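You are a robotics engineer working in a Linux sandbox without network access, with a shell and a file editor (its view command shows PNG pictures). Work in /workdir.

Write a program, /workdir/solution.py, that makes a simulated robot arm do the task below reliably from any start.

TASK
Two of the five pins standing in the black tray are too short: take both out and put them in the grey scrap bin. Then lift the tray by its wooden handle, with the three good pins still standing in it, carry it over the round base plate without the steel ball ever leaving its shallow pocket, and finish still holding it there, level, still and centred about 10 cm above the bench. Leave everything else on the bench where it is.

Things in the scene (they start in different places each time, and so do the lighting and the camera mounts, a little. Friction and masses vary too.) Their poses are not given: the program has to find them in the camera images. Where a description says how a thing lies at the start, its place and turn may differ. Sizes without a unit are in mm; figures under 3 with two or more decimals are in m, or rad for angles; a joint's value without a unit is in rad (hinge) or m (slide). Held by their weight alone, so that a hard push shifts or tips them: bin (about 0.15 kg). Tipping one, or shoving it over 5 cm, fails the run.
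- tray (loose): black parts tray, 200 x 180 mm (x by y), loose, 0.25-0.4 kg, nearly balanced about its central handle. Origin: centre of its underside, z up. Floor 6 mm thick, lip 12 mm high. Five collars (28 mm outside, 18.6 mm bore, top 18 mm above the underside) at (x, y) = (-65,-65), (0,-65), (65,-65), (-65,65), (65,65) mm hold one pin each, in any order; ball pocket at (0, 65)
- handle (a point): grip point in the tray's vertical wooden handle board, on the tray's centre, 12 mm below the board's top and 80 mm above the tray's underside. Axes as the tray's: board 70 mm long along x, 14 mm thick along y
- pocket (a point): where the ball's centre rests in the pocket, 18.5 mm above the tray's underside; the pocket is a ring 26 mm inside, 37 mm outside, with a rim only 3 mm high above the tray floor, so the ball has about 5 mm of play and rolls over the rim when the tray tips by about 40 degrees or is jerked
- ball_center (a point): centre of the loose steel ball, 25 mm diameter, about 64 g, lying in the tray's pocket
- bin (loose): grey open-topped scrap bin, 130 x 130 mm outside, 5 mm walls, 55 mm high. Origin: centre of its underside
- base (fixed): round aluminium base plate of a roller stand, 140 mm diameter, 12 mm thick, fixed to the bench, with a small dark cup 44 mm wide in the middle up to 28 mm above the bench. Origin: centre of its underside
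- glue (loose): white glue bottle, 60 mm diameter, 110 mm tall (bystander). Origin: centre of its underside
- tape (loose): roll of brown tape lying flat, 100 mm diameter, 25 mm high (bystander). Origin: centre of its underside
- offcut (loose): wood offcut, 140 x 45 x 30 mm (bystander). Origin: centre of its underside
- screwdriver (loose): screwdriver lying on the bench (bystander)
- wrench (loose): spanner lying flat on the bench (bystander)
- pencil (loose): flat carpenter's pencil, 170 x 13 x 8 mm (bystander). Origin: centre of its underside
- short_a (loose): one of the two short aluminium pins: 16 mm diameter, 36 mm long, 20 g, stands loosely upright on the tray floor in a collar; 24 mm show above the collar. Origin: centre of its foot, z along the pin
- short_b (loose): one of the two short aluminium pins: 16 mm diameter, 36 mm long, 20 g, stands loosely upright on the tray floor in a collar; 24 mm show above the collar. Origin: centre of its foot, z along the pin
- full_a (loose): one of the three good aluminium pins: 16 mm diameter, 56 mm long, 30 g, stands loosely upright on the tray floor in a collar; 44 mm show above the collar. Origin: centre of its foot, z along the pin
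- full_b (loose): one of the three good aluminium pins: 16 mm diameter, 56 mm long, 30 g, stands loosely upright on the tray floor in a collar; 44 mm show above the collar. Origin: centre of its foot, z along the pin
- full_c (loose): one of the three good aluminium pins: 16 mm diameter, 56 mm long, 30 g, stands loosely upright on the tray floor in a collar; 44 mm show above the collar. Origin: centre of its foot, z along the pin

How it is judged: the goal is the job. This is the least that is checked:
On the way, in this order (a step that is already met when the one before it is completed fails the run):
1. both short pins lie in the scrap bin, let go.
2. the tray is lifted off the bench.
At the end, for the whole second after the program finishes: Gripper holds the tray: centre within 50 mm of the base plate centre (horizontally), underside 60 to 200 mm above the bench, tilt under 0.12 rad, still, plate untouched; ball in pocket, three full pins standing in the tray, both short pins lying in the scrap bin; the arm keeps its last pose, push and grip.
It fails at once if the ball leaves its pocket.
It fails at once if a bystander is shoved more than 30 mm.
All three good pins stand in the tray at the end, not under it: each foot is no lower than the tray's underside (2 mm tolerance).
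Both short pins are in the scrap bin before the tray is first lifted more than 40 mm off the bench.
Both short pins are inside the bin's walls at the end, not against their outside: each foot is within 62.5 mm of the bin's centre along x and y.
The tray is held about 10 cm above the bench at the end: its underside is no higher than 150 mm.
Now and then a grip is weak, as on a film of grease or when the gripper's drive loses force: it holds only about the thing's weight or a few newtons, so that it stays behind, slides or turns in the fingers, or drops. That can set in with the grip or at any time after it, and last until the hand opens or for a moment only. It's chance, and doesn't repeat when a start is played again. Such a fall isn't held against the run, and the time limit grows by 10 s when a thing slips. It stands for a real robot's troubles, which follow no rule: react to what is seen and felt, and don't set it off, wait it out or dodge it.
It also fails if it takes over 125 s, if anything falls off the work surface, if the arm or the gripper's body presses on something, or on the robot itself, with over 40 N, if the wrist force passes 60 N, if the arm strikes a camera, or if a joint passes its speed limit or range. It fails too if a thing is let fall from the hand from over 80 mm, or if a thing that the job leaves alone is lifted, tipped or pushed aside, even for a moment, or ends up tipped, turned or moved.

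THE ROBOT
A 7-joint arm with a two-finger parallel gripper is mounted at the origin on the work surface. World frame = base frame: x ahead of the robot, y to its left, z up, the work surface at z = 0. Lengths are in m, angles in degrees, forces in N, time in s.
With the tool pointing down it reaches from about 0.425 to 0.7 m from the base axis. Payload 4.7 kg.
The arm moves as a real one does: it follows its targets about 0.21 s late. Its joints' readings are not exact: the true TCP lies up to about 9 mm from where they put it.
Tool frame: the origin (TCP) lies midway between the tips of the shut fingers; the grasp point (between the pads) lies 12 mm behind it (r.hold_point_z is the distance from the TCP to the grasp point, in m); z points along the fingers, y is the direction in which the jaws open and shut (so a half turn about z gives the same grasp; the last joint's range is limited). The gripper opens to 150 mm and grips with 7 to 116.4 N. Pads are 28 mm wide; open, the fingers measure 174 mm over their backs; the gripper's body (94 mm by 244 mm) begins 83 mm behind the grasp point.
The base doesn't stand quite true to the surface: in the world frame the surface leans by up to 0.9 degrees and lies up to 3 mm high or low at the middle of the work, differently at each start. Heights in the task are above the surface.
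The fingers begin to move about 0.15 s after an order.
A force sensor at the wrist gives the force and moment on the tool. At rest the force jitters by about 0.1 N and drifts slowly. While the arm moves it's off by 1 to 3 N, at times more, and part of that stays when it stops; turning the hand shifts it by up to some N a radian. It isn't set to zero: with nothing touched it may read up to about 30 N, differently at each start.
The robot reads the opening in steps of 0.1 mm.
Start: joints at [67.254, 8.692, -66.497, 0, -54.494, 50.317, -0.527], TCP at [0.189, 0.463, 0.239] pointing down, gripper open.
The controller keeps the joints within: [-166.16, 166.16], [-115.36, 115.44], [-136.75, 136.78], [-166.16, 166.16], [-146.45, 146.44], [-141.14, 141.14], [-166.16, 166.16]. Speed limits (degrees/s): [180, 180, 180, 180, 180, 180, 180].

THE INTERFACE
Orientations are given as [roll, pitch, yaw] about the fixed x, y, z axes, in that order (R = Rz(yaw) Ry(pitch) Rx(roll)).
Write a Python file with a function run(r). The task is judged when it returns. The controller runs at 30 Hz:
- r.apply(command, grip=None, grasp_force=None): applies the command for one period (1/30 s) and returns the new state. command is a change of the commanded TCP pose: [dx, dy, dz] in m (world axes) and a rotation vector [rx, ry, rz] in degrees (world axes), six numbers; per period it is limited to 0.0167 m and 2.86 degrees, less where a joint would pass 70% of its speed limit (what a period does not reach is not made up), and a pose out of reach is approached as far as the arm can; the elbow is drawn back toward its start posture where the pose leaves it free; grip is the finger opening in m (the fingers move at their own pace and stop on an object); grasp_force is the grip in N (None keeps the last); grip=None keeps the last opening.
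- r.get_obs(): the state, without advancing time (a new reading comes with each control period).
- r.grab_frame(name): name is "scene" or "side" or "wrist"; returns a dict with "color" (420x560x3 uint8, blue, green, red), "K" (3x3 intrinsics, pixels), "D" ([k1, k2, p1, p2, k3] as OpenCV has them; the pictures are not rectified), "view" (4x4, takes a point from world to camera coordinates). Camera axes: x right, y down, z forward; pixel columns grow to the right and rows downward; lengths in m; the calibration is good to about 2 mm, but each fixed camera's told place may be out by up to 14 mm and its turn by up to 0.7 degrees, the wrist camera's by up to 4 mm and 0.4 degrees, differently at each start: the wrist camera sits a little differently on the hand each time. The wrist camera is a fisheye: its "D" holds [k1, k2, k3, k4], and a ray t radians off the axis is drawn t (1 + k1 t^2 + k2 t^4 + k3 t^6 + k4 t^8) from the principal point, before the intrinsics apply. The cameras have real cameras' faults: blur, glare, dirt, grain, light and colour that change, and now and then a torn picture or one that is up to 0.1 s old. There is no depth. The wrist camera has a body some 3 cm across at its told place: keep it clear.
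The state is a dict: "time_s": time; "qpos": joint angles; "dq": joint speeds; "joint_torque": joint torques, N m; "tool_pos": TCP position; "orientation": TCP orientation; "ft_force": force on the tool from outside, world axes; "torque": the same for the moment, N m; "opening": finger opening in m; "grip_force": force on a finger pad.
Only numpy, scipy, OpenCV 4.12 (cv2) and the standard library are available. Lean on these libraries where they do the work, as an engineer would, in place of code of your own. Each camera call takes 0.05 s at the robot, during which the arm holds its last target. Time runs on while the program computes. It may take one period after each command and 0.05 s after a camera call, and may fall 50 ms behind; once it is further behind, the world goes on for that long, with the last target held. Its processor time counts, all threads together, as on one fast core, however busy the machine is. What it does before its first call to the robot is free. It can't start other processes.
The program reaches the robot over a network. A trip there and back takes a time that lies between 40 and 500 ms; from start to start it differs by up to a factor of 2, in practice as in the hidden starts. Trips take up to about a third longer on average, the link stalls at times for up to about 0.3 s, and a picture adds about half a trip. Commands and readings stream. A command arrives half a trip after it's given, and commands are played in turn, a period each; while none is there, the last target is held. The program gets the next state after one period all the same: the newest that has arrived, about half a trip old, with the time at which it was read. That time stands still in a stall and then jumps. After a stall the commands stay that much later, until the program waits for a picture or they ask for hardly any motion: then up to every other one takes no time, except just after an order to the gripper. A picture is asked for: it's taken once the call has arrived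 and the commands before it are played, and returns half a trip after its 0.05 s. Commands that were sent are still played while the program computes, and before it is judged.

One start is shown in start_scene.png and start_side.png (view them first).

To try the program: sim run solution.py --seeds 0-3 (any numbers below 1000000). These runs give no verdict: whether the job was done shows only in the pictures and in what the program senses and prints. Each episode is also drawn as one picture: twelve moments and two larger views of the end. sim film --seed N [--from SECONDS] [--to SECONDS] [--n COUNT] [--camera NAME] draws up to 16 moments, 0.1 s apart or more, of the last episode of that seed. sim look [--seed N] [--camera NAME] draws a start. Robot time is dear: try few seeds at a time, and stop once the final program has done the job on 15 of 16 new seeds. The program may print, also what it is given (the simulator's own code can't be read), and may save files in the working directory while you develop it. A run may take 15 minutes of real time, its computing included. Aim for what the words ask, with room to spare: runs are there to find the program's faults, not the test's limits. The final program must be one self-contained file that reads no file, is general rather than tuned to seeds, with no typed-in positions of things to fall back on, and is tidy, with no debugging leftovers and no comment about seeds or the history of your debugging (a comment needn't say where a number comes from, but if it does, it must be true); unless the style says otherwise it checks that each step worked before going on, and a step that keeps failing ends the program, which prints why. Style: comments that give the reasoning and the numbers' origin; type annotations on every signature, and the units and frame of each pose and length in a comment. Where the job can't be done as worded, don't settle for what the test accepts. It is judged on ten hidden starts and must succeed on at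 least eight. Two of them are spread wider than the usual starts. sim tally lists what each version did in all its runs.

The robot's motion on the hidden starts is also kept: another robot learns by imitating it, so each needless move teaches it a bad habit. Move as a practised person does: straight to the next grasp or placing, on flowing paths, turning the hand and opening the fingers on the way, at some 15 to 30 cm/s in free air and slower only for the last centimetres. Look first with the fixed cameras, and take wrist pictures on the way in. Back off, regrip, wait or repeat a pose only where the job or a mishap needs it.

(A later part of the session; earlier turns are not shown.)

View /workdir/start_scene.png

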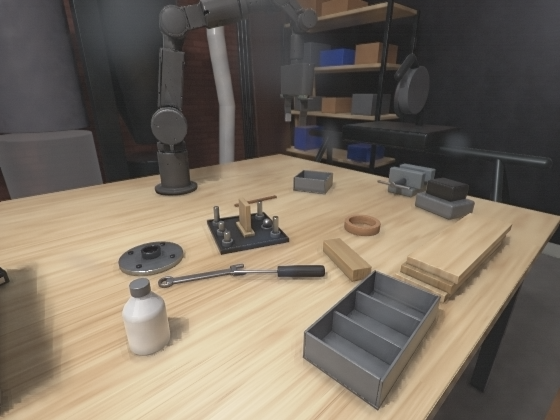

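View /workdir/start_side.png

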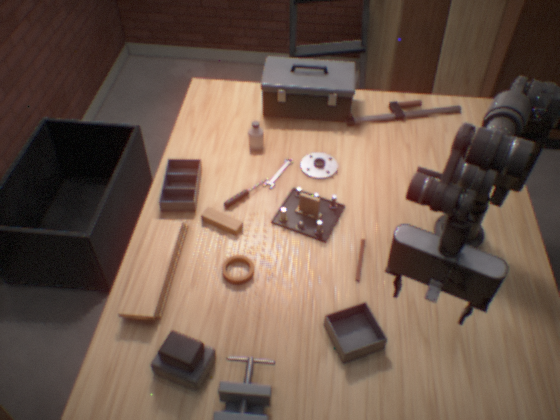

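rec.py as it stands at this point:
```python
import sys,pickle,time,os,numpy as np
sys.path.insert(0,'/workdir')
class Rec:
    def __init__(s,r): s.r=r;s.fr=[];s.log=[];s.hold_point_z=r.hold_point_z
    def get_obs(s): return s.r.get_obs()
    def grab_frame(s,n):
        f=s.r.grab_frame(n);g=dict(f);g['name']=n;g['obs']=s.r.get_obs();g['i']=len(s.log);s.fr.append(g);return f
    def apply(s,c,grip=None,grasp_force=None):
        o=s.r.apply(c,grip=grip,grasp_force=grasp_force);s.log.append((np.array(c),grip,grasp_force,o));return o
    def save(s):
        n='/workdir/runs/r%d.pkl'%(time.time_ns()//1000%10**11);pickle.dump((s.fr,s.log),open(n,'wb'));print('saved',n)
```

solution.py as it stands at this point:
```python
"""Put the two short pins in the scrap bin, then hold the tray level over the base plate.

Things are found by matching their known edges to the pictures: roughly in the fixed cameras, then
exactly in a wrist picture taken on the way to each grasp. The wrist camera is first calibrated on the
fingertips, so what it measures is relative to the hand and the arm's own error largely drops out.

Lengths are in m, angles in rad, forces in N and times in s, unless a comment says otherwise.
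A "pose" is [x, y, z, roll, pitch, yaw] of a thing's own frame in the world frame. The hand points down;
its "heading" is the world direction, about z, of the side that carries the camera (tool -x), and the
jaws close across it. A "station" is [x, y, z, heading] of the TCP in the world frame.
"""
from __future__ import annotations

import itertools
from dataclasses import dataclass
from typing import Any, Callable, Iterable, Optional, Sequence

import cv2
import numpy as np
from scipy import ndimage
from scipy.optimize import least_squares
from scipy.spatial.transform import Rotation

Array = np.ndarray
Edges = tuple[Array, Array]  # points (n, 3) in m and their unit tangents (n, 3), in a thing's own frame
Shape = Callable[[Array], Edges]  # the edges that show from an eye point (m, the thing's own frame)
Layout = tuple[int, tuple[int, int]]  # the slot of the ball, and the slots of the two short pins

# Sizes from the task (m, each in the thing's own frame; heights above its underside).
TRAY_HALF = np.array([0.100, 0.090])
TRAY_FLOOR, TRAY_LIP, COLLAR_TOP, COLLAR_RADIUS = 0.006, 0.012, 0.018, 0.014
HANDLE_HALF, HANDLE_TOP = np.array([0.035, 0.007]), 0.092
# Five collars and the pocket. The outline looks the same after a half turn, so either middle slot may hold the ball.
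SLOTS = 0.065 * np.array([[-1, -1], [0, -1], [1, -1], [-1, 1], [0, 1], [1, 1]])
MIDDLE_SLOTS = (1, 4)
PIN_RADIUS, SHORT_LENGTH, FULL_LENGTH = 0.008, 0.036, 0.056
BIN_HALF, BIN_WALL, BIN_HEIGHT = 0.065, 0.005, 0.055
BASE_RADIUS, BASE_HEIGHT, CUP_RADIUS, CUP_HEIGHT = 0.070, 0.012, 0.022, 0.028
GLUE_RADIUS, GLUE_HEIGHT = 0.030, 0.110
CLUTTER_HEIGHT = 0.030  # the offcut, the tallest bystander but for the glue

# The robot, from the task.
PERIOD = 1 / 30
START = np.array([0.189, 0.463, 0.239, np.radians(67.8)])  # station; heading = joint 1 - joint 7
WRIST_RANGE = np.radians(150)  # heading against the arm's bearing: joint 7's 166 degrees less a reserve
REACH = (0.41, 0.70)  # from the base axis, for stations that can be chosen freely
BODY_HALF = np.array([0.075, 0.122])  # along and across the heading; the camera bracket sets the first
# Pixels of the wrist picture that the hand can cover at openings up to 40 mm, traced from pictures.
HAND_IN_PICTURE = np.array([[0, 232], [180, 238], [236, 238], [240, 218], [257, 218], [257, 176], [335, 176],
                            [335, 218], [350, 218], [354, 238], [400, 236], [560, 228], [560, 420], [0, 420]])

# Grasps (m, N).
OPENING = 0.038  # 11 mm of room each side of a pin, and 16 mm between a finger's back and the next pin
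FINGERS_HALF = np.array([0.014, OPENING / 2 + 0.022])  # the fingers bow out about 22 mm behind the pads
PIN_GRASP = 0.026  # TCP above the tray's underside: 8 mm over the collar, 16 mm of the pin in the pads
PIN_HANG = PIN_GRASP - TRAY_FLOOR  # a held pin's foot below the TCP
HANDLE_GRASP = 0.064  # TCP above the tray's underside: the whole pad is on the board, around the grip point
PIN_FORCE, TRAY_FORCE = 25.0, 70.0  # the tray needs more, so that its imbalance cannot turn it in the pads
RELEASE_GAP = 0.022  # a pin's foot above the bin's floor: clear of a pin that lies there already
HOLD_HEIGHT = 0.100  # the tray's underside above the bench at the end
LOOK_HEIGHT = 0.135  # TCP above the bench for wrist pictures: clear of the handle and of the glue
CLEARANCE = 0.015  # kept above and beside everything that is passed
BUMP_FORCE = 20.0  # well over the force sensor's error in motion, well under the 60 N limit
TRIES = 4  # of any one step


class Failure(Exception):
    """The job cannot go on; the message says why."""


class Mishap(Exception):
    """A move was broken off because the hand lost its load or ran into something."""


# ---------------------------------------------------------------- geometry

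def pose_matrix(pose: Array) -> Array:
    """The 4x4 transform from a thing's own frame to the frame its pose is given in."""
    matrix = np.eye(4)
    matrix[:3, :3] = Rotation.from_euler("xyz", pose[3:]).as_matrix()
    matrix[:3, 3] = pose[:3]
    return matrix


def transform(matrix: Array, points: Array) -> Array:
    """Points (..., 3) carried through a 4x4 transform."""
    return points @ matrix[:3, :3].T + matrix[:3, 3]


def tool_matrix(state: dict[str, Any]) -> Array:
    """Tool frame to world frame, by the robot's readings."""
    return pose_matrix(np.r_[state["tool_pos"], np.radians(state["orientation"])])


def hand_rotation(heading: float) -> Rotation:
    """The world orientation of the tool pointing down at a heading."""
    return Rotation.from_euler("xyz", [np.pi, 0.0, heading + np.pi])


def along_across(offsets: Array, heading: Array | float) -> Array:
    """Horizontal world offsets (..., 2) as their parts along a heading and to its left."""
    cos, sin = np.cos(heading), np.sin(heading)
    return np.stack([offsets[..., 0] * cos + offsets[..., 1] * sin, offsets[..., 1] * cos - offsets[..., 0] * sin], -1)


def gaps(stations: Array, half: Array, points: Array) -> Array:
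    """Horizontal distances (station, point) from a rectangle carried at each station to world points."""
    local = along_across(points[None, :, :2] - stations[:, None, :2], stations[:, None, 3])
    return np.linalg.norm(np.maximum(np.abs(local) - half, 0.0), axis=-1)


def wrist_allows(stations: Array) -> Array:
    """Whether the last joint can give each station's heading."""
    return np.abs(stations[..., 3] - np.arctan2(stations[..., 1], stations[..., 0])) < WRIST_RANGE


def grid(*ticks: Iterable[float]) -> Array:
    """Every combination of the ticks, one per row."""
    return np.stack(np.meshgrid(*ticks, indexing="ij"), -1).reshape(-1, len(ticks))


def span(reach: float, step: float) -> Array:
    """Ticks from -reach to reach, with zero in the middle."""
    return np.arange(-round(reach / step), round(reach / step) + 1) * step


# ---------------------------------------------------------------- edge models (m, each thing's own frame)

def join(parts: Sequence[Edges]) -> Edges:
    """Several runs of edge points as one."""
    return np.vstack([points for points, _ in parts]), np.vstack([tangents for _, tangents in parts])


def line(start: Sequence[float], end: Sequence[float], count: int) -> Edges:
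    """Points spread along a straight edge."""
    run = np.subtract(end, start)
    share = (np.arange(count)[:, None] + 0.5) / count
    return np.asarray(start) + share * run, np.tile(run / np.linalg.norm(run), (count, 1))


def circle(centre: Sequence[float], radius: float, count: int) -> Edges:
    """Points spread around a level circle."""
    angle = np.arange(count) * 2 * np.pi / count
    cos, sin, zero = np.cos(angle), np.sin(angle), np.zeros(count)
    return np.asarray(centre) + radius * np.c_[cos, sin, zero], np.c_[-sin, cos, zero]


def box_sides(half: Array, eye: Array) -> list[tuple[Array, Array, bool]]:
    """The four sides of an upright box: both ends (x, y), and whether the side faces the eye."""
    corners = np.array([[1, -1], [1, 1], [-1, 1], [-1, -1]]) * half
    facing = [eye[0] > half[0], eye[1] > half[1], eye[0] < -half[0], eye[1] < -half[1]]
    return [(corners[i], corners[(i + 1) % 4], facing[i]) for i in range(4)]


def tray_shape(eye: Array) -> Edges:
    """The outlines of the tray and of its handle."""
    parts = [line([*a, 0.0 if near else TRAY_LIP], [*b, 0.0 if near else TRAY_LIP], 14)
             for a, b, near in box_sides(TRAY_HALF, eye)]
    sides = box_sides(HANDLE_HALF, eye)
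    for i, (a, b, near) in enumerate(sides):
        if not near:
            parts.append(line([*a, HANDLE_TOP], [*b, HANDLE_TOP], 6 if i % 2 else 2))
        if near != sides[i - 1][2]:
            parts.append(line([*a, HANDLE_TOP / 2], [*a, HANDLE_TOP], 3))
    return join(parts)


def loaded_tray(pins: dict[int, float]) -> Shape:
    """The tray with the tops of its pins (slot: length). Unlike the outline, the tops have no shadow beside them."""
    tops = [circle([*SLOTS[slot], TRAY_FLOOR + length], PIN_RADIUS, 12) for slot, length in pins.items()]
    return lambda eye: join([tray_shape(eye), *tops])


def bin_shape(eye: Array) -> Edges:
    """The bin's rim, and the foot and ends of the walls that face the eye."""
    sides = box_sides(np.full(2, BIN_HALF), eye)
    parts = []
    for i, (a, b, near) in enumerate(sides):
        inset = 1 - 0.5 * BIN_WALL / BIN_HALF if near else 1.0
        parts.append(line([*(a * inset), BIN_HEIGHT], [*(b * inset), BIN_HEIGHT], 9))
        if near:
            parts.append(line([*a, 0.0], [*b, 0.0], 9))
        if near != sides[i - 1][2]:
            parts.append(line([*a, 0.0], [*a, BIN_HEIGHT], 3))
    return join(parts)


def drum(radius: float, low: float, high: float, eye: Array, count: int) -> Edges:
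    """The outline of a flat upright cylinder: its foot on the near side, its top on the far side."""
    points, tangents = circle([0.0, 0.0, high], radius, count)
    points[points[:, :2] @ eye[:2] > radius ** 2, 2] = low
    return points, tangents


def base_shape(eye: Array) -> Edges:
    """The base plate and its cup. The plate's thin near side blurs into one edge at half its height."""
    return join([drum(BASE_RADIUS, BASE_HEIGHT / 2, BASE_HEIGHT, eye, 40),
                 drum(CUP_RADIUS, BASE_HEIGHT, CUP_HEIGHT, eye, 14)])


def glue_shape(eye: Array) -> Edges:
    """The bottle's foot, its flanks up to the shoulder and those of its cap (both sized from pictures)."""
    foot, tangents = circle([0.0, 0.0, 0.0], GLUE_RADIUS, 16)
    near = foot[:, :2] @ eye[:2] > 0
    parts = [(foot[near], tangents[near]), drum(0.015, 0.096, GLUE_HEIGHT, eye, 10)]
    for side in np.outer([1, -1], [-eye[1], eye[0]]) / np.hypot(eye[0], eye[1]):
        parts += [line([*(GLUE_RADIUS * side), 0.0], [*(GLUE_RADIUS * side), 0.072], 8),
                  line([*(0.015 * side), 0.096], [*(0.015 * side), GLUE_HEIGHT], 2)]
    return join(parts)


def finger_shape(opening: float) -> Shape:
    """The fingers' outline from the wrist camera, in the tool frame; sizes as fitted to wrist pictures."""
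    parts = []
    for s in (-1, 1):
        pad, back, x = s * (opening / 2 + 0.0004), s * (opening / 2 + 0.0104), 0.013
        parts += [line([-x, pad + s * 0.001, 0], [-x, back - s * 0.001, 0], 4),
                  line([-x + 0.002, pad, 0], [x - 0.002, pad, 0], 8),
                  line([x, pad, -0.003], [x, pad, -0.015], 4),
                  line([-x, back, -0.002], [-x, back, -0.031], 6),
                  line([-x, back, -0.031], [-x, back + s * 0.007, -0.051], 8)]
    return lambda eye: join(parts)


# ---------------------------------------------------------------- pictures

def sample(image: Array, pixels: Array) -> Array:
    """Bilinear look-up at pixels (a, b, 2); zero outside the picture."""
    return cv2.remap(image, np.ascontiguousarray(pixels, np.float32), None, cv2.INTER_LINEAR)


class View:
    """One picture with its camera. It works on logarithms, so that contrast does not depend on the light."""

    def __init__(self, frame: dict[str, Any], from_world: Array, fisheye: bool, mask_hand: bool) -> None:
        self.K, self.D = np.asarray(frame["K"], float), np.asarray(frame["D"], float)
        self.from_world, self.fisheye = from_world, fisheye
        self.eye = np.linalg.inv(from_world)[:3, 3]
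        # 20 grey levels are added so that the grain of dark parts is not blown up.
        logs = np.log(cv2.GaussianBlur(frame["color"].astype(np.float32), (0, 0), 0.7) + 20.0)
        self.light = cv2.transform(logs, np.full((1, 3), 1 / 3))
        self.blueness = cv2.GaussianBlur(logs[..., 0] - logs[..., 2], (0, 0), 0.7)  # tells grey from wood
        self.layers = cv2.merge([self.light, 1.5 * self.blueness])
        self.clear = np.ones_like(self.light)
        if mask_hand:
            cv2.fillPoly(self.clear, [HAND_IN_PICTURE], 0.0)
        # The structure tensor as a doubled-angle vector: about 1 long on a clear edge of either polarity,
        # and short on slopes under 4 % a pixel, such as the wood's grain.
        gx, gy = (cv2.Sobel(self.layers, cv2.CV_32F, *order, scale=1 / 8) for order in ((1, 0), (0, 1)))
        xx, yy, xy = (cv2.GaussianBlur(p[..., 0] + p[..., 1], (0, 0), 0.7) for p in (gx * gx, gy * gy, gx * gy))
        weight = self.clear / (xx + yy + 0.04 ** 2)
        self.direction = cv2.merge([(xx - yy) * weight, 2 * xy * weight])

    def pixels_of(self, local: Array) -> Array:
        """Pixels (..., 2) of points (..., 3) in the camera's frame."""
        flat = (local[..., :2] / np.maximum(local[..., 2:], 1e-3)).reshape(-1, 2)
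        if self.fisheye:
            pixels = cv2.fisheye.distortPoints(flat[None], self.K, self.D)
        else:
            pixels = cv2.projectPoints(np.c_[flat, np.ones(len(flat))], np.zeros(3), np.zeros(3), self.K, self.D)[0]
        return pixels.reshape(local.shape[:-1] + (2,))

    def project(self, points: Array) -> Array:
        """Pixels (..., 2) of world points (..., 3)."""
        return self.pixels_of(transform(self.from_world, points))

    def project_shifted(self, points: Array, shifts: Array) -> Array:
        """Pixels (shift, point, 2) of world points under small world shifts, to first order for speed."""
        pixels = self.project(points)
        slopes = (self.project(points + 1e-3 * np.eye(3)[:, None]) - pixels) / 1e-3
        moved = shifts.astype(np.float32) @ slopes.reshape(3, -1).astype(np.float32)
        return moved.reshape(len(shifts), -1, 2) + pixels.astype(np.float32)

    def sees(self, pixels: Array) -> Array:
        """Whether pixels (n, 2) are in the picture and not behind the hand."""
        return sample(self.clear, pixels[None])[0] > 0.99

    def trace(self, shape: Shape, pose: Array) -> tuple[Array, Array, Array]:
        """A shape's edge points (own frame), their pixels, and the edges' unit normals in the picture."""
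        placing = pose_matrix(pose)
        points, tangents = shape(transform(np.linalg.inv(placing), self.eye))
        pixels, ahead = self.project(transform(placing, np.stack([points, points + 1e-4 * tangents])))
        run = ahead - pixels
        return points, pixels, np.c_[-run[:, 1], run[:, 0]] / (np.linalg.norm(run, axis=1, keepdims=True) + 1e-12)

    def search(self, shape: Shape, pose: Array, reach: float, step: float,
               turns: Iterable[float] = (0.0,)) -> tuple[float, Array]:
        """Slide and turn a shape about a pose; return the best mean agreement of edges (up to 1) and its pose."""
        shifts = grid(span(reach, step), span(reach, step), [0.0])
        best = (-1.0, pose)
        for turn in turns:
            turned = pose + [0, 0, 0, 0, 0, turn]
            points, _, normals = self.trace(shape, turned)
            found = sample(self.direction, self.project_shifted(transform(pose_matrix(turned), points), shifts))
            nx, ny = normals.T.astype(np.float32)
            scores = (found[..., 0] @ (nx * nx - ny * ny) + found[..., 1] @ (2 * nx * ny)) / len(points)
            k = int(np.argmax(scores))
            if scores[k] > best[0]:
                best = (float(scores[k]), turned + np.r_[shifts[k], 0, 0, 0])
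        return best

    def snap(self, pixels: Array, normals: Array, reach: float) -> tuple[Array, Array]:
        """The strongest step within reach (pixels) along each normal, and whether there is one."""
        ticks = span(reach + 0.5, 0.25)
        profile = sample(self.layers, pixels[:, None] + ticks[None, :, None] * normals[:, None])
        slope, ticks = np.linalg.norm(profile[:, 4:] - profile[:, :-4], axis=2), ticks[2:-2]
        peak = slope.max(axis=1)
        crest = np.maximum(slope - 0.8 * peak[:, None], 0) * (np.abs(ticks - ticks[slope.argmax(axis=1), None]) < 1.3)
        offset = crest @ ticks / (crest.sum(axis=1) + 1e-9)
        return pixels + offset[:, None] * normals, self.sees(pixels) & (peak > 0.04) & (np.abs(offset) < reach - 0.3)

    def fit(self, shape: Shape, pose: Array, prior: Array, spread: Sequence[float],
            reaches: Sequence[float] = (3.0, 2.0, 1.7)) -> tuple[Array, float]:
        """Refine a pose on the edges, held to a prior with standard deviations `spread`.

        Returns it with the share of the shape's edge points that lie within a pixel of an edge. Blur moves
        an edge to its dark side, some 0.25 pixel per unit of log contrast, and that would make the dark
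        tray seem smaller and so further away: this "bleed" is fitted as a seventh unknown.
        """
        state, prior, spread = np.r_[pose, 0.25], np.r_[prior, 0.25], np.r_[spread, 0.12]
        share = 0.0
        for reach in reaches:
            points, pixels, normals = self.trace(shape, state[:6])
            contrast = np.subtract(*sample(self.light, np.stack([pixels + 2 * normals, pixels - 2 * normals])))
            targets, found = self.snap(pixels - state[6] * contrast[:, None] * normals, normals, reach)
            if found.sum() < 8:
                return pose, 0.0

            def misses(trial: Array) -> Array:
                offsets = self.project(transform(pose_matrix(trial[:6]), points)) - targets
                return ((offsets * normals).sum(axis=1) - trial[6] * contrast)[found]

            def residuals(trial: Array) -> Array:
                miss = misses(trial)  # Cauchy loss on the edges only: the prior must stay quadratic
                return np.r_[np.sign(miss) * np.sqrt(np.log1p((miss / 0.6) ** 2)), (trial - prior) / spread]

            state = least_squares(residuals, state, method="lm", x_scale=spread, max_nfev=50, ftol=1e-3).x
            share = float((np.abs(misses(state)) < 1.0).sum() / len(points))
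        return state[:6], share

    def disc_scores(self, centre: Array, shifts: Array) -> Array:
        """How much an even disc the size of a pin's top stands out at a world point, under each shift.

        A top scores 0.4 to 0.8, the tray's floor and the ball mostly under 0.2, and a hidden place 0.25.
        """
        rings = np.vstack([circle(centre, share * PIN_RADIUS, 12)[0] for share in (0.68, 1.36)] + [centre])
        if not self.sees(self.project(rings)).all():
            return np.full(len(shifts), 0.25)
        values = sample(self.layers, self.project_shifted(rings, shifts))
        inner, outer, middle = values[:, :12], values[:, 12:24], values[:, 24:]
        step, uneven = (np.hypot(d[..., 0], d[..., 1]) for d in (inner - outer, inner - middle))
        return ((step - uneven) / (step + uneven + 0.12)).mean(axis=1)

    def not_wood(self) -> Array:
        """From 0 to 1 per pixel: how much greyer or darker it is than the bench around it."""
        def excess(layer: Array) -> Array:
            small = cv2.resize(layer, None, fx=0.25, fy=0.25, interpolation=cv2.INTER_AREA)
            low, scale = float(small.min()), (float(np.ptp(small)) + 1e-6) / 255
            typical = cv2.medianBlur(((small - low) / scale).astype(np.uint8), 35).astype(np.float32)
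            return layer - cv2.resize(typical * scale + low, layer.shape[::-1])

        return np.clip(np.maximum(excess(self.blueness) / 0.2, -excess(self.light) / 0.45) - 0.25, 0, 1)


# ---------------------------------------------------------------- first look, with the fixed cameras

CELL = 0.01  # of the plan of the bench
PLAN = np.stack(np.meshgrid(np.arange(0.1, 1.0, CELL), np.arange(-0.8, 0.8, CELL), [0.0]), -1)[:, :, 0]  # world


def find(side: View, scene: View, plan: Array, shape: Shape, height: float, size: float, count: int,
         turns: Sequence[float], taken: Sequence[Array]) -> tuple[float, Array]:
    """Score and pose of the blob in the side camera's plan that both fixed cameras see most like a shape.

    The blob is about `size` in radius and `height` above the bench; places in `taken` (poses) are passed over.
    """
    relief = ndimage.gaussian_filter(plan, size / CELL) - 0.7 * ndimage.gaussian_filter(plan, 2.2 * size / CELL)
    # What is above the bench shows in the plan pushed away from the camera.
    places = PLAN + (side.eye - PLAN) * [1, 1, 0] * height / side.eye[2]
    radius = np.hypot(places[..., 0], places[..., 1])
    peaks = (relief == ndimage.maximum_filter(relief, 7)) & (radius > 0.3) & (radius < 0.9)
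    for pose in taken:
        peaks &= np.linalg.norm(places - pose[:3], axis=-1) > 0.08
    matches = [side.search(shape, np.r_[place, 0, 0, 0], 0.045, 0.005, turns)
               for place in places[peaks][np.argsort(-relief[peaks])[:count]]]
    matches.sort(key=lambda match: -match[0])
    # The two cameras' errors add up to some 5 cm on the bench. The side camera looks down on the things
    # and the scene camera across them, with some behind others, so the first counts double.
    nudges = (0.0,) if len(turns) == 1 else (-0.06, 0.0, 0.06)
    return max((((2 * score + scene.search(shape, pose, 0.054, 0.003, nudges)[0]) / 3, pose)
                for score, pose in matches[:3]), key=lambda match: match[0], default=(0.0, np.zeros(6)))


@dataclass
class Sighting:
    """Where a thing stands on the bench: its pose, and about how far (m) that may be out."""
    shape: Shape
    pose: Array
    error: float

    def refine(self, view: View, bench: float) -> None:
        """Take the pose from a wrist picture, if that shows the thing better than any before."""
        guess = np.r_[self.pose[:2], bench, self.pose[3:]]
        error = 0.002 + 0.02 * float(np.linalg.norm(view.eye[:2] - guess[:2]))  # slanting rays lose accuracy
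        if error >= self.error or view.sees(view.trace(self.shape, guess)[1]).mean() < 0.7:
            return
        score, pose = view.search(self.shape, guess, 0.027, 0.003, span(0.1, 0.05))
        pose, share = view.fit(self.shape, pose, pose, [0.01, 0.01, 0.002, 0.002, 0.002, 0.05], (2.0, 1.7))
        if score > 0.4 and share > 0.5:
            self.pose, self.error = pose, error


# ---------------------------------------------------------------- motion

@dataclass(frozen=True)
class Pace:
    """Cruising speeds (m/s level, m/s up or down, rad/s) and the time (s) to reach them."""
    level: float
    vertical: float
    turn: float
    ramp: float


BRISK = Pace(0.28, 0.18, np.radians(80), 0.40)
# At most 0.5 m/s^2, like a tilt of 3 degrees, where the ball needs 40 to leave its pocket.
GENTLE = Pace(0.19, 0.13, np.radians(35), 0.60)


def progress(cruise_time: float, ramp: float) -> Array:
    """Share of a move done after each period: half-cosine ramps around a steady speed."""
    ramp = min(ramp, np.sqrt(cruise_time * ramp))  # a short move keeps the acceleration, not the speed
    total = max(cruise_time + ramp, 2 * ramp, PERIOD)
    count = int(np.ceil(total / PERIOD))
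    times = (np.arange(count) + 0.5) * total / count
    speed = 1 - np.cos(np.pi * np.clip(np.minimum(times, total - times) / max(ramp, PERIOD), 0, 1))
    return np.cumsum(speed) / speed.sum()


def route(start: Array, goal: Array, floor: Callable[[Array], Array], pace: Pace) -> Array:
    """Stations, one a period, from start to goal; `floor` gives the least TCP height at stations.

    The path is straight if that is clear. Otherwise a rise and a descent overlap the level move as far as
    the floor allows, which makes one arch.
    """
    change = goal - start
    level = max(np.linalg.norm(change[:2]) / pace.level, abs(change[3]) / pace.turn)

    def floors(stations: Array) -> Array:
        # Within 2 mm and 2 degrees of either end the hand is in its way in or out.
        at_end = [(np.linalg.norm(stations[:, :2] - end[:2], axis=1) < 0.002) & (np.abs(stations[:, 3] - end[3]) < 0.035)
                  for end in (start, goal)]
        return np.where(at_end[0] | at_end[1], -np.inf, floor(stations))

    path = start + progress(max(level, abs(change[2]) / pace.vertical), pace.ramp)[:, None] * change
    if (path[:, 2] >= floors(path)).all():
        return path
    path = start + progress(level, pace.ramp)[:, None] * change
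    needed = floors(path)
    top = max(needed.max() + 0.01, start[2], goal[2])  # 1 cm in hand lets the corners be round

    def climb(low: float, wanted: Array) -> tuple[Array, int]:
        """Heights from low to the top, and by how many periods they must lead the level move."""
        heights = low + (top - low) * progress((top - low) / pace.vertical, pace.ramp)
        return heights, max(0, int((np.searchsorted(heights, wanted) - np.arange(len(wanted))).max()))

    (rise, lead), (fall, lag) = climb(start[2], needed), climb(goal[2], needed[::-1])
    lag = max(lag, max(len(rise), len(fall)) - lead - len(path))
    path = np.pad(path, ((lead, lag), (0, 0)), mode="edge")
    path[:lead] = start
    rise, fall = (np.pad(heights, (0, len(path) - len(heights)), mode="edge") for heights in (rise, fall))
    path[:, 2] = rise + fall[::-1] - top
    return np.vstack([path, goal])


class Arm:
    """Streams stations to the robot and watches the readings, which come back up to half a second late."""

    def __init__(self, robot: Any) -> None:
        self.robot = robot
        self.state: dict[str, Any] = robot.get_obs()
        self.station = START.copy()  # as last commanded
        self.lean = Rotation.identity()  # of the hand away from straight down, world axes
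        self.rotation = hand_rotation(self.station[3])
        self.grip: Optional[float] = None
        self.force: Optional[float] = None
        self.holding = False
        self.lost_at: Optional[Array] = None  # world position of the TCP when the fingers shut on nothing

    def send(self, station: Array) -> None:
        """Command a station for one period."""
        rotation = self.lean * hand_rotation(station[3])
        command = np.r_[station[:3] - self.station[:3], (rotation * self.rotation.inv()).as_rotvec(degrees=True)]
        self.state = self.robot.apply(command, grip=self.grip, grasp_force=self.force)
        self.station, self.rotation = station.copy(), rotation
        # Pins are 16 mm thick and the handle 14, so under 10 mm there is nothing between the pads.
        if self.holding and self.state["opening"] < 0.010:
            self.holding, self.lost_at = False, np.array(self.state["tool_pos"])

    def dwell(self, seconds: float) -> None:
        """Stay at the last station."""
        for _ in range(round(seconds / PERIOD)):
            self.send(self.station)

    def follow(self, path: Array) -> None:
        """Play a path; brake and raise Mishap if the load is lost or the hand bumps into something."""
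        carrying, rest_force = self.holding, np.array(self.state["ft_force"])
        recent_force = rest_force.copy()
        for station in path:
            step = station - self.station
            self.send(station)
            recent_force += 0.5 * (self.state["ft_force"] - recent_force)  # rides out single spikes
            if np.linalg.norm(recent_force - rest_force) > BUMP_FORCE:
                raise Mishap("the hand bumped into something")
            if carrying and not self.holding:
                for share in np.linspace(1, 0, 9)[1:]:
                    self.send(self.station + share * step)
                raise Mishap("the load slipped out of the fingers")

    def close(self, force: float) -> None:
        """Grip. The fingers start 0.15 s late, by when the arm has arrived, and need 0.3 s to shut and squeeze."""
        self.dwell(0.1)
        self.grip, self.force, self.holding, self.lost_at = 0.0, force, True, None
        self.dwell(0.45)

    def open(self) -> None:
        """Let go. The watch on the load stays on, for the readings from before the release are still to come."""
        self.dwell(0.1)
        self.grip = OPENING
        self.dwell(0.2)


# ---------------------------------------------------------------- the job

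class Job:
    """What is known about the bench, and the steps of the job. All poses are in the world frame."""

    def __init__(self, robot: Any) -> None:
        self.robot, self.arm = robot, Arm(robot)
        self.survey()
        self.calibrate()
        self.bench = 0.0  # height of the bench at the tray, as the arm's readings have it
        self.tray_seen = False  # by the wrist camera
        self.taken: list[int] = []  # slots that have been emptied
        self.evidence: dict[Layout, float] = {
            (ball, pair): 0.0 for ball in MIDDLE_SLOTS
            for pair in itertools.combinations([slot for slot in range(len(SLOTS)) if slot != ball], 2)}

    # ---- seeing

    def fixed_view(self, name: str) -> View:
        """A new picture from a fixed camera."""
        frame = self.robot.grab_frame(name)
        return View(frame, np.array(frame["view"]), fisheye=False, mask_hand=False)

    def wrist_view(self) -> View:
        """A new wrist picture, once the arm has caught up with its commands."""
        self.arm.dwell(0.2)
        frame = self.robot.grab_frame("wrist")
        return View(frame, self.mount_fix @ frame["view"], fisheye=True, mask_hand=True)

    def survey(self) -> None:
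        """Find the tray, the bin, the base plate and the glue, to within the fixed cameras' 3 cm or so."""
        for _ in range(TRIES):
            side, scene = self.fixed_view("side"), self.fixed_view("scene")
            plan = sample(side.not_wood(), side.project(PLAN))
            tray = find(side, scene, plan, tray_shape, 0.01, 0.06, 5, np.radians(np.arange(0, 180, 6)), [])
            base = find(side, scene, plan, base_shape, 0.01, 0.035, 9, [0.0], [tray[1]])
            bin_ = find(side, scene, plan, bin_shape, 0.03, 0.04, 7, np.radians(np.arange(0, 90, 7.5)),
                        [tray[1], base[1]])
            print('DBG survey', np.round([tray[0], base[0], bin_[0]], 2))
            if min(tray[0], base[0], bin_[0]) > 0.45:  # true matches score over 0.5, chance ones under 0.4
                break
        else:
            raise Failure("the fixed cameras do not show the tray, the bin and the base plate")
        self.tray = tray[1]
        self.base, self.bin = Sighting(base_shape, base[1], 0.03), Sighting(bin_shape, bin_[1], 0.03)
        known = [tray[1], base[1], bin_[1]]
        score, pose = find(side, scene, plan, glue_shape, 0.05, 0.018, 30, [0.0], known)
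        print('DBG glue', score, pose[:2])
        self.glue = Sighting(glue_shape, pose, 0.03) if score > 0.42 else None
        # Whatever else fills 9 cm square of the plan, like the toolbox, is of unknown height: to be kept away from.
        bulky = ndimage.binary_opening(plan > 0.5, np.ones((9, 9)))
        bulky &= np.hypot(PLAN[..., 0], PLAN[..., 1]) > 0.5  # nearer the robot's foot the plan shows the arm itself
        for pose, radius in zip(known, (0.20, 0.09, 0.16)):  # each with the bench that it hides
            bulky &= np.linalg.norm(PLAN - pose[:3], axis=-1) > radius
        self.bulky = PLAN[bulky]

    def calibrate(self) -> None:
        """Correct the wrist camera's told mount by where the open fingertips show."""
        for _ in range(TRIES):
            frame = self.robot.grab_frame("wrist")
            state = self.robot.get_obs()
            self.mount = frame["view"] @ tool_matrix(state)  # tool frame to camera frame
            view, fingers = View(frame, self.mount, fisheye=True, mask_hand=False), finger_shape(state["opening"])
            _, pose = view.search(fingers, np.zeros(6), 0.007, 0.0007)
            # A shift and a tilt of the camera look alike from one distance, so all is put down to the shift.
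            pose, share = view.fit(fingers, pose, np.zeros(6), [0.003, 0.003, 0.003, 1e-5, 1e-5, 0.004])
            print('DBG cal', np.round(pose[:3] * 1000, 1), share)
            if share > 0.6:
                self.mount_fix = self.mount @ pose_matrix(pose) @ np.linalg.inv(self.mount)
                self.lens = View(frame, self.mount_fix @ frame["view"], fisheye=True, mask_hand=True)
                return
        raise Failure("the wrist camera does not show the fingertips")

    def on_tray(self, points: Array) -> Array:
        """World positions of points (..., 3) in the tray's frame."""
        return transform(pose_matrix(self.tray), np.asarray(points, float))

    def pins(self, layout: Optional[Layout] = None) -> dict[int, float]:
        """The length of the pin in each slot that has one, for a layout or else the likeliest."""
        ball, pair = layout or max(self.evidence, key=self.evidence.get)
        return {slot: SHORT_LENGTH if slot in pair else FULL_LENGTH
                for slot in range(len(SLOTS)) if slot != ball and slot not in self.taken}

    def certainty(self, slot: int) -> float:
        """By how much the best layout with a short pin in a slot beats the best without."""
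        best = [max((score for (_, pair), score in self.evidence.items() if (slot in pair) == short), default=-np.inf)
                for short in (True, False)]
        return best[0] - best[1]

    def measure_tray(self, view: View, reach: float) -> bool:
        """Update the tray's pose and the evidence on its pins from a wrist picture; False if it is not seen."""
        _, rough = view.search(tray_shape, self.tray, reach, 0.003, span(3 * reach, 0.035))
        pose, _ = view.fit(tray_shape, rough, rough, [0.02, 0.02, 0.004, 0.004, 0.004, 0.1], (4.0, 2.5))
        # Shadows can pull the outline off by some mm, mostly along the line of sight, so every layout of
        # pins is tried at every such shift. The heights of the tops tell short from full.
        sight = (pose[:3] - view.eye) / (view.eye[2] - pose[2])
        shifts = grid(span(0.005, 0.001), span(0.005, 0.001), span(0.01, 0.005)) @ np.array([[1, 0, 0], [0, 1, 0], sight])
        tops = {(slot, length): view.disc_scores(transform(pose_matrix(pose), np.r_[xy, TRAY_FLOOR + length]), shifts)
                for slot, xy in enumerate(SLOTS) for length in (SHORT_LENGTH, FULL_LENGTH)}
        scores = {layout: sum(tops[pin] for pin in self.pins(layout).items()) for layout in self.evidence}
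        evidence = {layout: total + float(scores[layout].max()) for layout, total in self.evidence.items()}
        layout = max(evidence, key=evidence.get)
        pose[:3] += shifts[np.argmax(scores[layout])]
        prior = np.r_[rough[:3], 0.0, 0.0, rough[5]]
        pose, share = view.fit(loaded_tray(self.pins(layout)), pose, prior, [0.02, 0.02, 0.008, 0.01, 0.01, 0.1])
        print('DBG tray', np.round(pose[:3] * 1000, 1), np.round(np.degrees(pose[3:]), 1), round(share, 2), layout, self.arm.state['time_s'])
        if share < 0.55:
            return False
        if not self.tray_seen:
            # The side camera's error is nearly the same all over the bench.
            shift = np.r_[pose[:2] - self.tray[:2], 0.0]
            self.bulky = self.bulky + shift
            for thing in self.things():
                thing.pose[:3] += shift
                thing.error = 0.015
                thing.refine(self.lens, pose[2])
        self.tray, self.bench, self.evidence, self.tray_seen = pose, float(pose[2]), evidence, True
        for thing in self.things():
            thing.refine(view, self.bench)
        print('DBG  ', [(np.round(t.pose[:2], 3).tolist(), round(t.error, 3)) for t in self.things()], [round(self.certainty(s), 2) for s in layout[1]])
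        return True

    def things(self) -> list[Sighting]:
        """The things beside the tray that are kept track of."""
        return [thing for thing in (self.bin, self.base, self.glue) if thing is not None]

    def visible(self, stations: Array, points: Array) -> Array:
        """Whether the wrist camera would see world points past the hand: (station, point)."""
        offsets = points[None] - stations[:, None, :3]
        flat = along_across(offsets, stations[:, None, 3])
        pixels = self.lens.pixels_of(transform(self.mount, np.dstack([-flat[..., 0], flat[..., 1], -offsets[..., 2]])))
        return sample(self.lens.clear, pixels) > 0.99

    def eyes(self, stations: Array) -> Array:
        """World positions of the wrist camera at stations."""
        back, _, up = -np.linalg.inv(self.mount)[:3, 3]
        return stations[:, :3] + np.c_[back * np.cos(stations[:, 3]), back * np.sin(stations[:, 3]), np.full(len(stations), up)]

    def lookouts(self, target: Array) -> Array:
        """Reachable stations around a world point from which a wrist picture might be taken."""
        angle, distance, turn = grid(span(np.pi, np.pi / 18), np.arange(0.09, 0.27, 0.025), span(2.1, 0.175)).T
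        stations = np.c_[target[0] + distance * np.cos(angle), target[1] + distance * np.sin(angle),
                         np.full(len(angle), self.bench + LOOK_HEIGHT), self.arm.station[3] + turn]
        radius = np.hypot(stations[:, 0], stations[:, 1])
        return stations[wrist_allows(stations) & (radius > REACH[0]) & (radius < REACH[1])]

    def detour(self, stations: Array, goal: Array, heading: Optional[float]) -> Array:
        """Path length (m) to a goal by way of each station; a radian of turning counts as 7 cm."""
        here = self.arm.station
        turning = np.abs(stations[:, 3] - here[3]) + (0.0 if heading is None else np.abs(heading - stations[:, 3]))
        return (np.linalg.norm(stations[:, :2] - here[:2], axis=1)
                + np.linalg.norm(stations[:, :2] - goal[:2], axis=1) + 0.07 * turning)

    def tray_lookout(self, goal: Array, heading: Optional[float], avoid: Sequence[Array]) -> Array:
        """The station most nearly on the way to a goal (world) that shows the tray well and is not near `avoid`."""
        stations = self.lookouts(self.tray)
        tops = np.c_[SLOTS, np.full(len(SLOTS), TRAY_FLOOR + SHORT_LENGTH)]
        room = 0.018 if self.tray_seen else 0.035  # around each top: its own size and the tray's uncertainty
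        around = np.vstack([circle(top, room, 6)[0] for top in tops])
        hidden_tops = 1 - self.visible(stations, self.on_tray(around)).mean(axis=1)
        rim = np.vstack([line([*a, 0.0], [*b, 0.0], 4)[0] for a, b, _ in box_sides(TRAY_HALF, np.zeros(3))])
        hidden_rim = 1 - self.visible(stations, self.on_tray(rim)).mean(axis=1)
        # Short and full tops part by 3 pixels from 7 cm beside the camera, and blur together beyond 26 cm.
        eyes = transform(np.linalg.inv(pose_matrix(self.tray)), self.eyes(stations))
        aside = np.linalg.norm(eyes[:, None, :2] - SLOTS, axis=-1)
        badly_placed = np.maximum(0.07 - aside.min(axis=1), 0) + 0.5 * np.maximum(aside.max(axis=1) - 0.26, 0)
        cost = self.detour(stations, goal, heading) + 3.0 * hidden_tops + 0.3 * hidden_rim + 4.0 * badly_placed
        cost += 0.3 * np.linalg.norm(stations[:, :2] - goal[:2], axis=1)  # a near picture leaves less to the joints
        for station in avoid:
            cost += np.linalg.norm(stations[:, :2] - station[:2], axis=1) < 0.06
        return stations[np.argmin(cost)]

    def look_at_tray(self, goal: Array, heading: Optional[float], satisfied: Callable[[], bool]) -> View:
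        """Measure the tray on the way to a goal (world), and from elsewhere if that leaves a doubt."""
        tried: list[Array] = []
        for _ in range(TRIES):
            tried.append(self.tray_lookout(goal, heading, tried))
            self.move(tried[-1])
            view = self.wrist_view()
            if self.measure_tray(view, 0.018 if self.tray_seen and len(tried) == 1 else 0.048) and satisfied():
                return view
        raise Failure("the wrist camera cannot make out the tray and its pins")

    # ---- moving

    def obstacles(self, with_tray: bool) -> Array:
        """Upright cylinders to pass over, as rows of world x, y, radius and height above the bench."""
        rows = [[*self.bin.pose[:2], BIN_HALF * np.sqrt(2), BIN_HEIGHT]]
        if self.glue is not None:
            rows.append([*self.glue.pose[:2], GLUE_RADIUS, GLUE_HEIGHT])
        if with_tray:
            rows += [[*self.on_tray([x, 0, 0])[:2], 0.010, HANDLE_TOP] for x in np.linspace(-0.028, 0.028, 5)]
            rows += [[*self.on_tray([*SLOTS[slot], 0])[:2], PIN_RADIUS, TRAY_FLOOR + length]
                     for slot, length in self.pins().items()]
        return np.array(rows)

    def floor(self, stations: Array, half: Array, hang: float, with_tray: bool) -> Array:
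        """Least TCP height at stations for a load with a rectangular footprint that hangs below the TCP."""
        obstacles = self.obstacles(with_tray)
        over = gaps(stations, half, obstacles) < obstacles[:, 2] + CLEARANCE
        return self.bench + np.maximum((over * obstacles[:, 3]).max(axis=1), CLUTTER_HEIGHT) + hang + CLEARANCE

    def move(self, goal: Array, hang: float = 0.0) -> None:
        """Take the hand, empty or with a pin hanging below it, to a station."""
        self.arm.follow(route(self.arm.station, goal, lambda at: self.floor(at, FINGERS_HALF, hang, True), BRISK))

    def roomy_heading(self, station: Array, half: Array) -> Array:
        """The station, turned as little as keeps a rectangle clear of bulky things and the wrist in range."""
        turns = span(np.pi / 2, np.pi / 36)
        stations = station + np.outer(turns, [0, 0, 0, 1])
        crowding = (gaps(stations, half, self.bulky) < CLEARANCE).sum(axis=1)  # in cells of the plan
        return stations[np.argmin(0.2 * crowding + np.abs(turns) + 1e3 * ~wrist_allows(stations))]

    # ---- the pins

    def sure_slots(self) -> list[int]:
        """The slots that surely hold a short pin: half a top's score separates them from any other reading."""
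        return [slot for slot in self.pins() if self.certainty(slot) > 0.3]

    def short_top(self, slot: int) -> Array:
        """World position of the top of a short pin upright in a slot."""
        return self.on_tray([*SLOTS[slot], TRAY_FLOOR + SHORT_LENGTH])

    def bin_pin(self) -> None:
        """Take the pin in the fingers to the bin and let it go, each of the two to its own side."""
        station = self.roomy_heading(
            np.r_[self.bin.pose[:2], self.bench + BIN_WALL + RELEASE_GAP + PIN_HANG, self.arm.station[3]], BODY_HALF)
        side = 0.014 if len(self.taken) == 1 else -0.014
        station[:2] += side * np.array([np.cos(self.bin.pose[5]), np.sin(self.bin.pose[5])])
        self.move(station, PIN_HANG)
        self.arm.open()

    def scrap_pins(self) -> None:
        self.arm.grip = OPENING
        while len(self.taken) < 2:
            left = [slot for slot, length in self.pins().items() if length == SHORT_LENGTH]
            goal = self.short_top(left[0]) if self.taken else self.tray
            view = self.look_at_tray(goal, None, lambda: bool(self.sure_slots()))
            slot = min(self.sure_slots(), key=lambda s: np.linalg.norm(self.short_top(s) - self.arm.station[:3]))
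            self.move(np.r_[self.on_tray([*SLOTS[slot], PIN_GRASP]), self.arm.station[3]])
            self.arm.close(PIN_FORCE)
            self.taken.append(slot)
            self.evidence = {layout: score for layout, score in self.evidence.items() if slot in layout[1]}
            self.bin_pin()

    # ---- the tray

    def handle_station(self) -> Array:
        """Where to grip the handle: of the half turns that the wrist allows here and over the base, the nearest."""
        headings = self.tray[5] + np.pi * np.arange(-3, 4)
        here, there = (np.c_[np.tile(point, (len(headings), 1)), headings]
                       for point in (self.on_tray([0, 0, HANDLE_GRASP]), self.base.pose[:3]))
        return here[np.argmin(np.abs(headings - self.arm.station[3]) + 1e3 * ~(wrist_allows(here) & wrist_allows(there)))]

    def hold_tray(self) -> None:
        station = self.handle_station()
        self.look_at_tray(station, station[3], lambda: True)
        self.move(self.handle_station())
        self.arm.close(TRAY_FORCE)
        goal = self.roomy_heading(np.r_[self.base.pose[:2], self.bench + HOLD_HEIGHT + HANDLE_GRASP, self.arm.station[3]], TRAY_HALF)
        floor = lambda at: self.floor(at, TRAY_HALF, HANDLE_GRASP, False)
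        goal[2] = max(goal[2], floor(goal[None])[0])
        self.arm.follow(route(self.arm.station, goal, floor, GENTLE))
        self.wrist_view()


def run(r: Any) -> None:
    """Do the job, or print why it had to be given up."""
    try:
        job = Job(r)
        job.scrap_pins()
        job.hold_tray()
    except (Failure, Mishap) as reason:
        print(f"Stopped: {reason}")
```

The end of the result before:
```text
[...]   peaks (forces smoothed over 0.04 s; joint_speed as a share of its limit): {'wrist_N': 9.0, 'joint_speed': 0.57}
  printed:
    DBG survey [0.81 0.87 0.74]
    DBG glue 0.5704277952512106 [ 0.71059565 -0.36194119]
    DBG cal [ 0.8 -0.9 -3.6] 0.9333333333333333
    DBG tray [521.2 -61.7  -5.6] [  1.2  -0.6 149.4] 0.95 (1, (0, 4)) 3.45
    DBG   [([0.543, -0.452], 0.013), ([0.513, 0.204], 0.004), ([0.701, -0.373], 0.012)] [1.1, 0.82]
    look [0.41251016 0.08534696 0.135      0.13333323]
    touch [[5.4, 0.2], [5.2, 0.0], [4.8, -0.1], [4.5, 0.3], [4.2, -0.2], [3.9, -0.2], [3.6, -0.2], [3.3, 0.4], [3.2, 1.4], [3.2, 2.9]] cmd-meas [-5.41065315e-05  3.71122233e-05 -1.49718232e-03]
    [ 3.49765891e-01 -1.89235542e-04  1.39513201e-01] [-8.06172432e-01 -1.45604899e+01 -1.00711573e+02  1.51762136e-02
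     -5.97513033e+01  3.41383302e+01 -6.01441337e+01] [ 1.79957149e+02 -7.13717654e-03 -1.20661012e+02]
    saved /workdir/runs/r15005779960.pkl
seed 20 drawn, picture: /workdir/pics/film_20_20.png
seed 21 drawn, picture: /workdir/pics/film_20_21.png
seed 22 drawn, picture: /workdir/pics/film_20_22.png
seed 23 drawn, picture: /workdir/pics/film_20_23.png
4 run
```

```bash
cd /workdir; python - <<'E'
s=open('solution.py').read()
s=s.replace('''            return False
        if not self.tray_seen:''','''            return False
        pose[:3] = view.eye + RANGE_SCALE * (pose[:3] - view.eye)
        if not self.tray_seen:''')
s=s.replace('''
# Grasps (m, N).''','''RANGE_SCALE = 0.991  # touching the handle showed that the wrist camera puts the tray 3 mm in 340 too far away

# Grasps (m, N).''').replace("REACH = (0.41, 0.70)","REACH = (0.40, 0.70)")
open('solution.py','w').write(s)
E
cat > dev.py <<'E'
import sys;sys.path.insert(0,'/workdir')
from rec import *
import solution as S
def run(r):
    r=Rec(r)
    try: S.run(r)
    finally:
        for n in ('side','scene'): r.grab_frame(n)
        r.save()
E
rm runs/*; sim run dev.py --seeds 20-23
```

```text
seed 20: ran (25.14 s, 0.33 s of it while the program computed)
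  peaks (forces smoothed over 0.04 s; joint_speed as a share of its limit): {'wrist_N': 7.41, 'joint_speed': 0.29}
  printed:
    DBG survey [0.72 0.82 0.74]
    DBG glue 0.5991346836090088 [ 0.70038239 -0.32716184]
    DBG cal [-0.2 -0.5 -1.5] 0.9833333333333333
    DBG tray [522.1 -32.3  -7.9] [ 0.4  0.2 96.7] 0.86 (4, (1, 5)) 3.5917
    DBG   [([0.44, 0.295], 0.005), ([0.496, -0.355], 0.012), ([0.673, -0.321], 0.012)] [0.78, 1.28]
    DBG tray [522.6 -33.6  -9.9] [-0.   0.7 96.9] 0.83 (4, (1, 5)) 9.425
    DBG   [([0.44, 0.295], 0.005), ([0.496, -0.355], 0.012), ([0.673, -0.324], 0.012)] [1.76, inf]
    DBG tray [520.6 -31.4  -6.7] [ 0.2 -0.2 96.5] 0.74 (4, (1, 5)) 16.6083
    DBG   [([0.44, 0.295], 0.005), ([0.496, -0.355], 0.012), ([0.673, -0.324], 0.012)] [inf, inf]
    saved /workdir/runs/r15058109018.pkl
seed 21: ran (11.65 s, 0.27 s of it while the program computed)
  peaks (forces smoothed over 0.04 s; joint_speed as a share of its limit): {'wrist_N': 25.02, 'joint_speed': 0.27}
  printed:
    DBG survey [0.71 0.78 0.55]
    DBG glue 0.5684238274892172 [ 0.69596176 -0.37450473]
    DBG cal [-1.5 -0.9 -1.2] 1.0
    DBG tray [519.2  41.6  -5.5] [-1.   1.6 -0.6] 0.95 (4, (0, 2)) 3.25
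    DBG   [([0.544, -0.426], 0.015), ([0.502, 0.413], 0.006), ([0.705, -0.386], 0.015)] [0.32, 0.37]
    Stopped: the hand bumped into something
    saved /workdir/runs/r15043787859.pkl
seed 22: ran (25.27 s, 0.28 s of it while the program computed)
  peaks (forces smoothed over 0.04 s; joint_speed as a share of its limit): {'wrist_N': 7.17, 'joint_speed': 0.58}
  printed:
    DBG survey [0.77 0.85 0.75]
    DBG glue 0.637723962465922 [ 0.71530344 -0.30479864]
    DBG cal [ 0.9 -1.1  1.4] 1.0
    DBG tray [568.5  31.6 -10.1] [  1.4  -0.3 134.5] 0.92 (4, (0, 3)) 3.225
    DBG   [([0.401, -0.408], 0.015), ([0.579, 0.295], 0.004), ([0.717, -0.322], 0.013)] [1.21, 1.17]
    DBG tray [568.   36.9 -10.8] [  1.   -0.6 134.1] 0.97 (4, (0, 3)) 10.8917
    DBG   [([0.401, -0.408], 0.015), ([0.579, 0.295], 0.004), ([0.715, -0.313], 0.007)] [inf, 1.86]
    DBG tray [567.6  36.6 -10.8] [  0.9  -0.5 133.8] 0.93 (4, (0, 3)) 17.6167
    DBG   [([0.401, -0.408], 0.015), ([0.579, 0.295], 0.004), ([0.715, -0.313], 0.007)] [inf, inf]
    saved /workdir/runs/r15059022983.pkl
seed 23: ran (11.32 s, 0.27 s of it while the program computed)
  peaks (forces smoothed over 0.04 s; joint_speed as a share of its limit): {'wrist_N': 24.83, 'joint_speed': 0.27}
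  printed:
    DBG survey [0.81 0.87 0.74]
    DBG glue 0.5704277952512106 [ 0.71059565 -0.36194119]
    DBG cal [ 0.8 -0.9 -3.6] 0.9333333333333333
    DBG tray [521.1 -61.7  -5.6] [  1.1  -0.7 149.5] 0.95 (1, (0, 4)) 3.4083
    DBG   [([0.544, -0.446], 0.013), ([0.513, 0.203], 0.004), ([0.698, -0.369], 0.012)] [1.15, 0.8]
    Stopped: the hand bumped into something
    saved /workdir/runs/r15045900199.pkl
seed 20 drawn, picture: /workdir/pics/film_24_20.png
seed 21 drawn, picture: /workdir/pics/film_24_21.png
seed 22 drawn, picture: /workdir/pics/film_24_22.png
seed 23 drawn, picture: /workdir/pics/film_24_23.png
4 run
```

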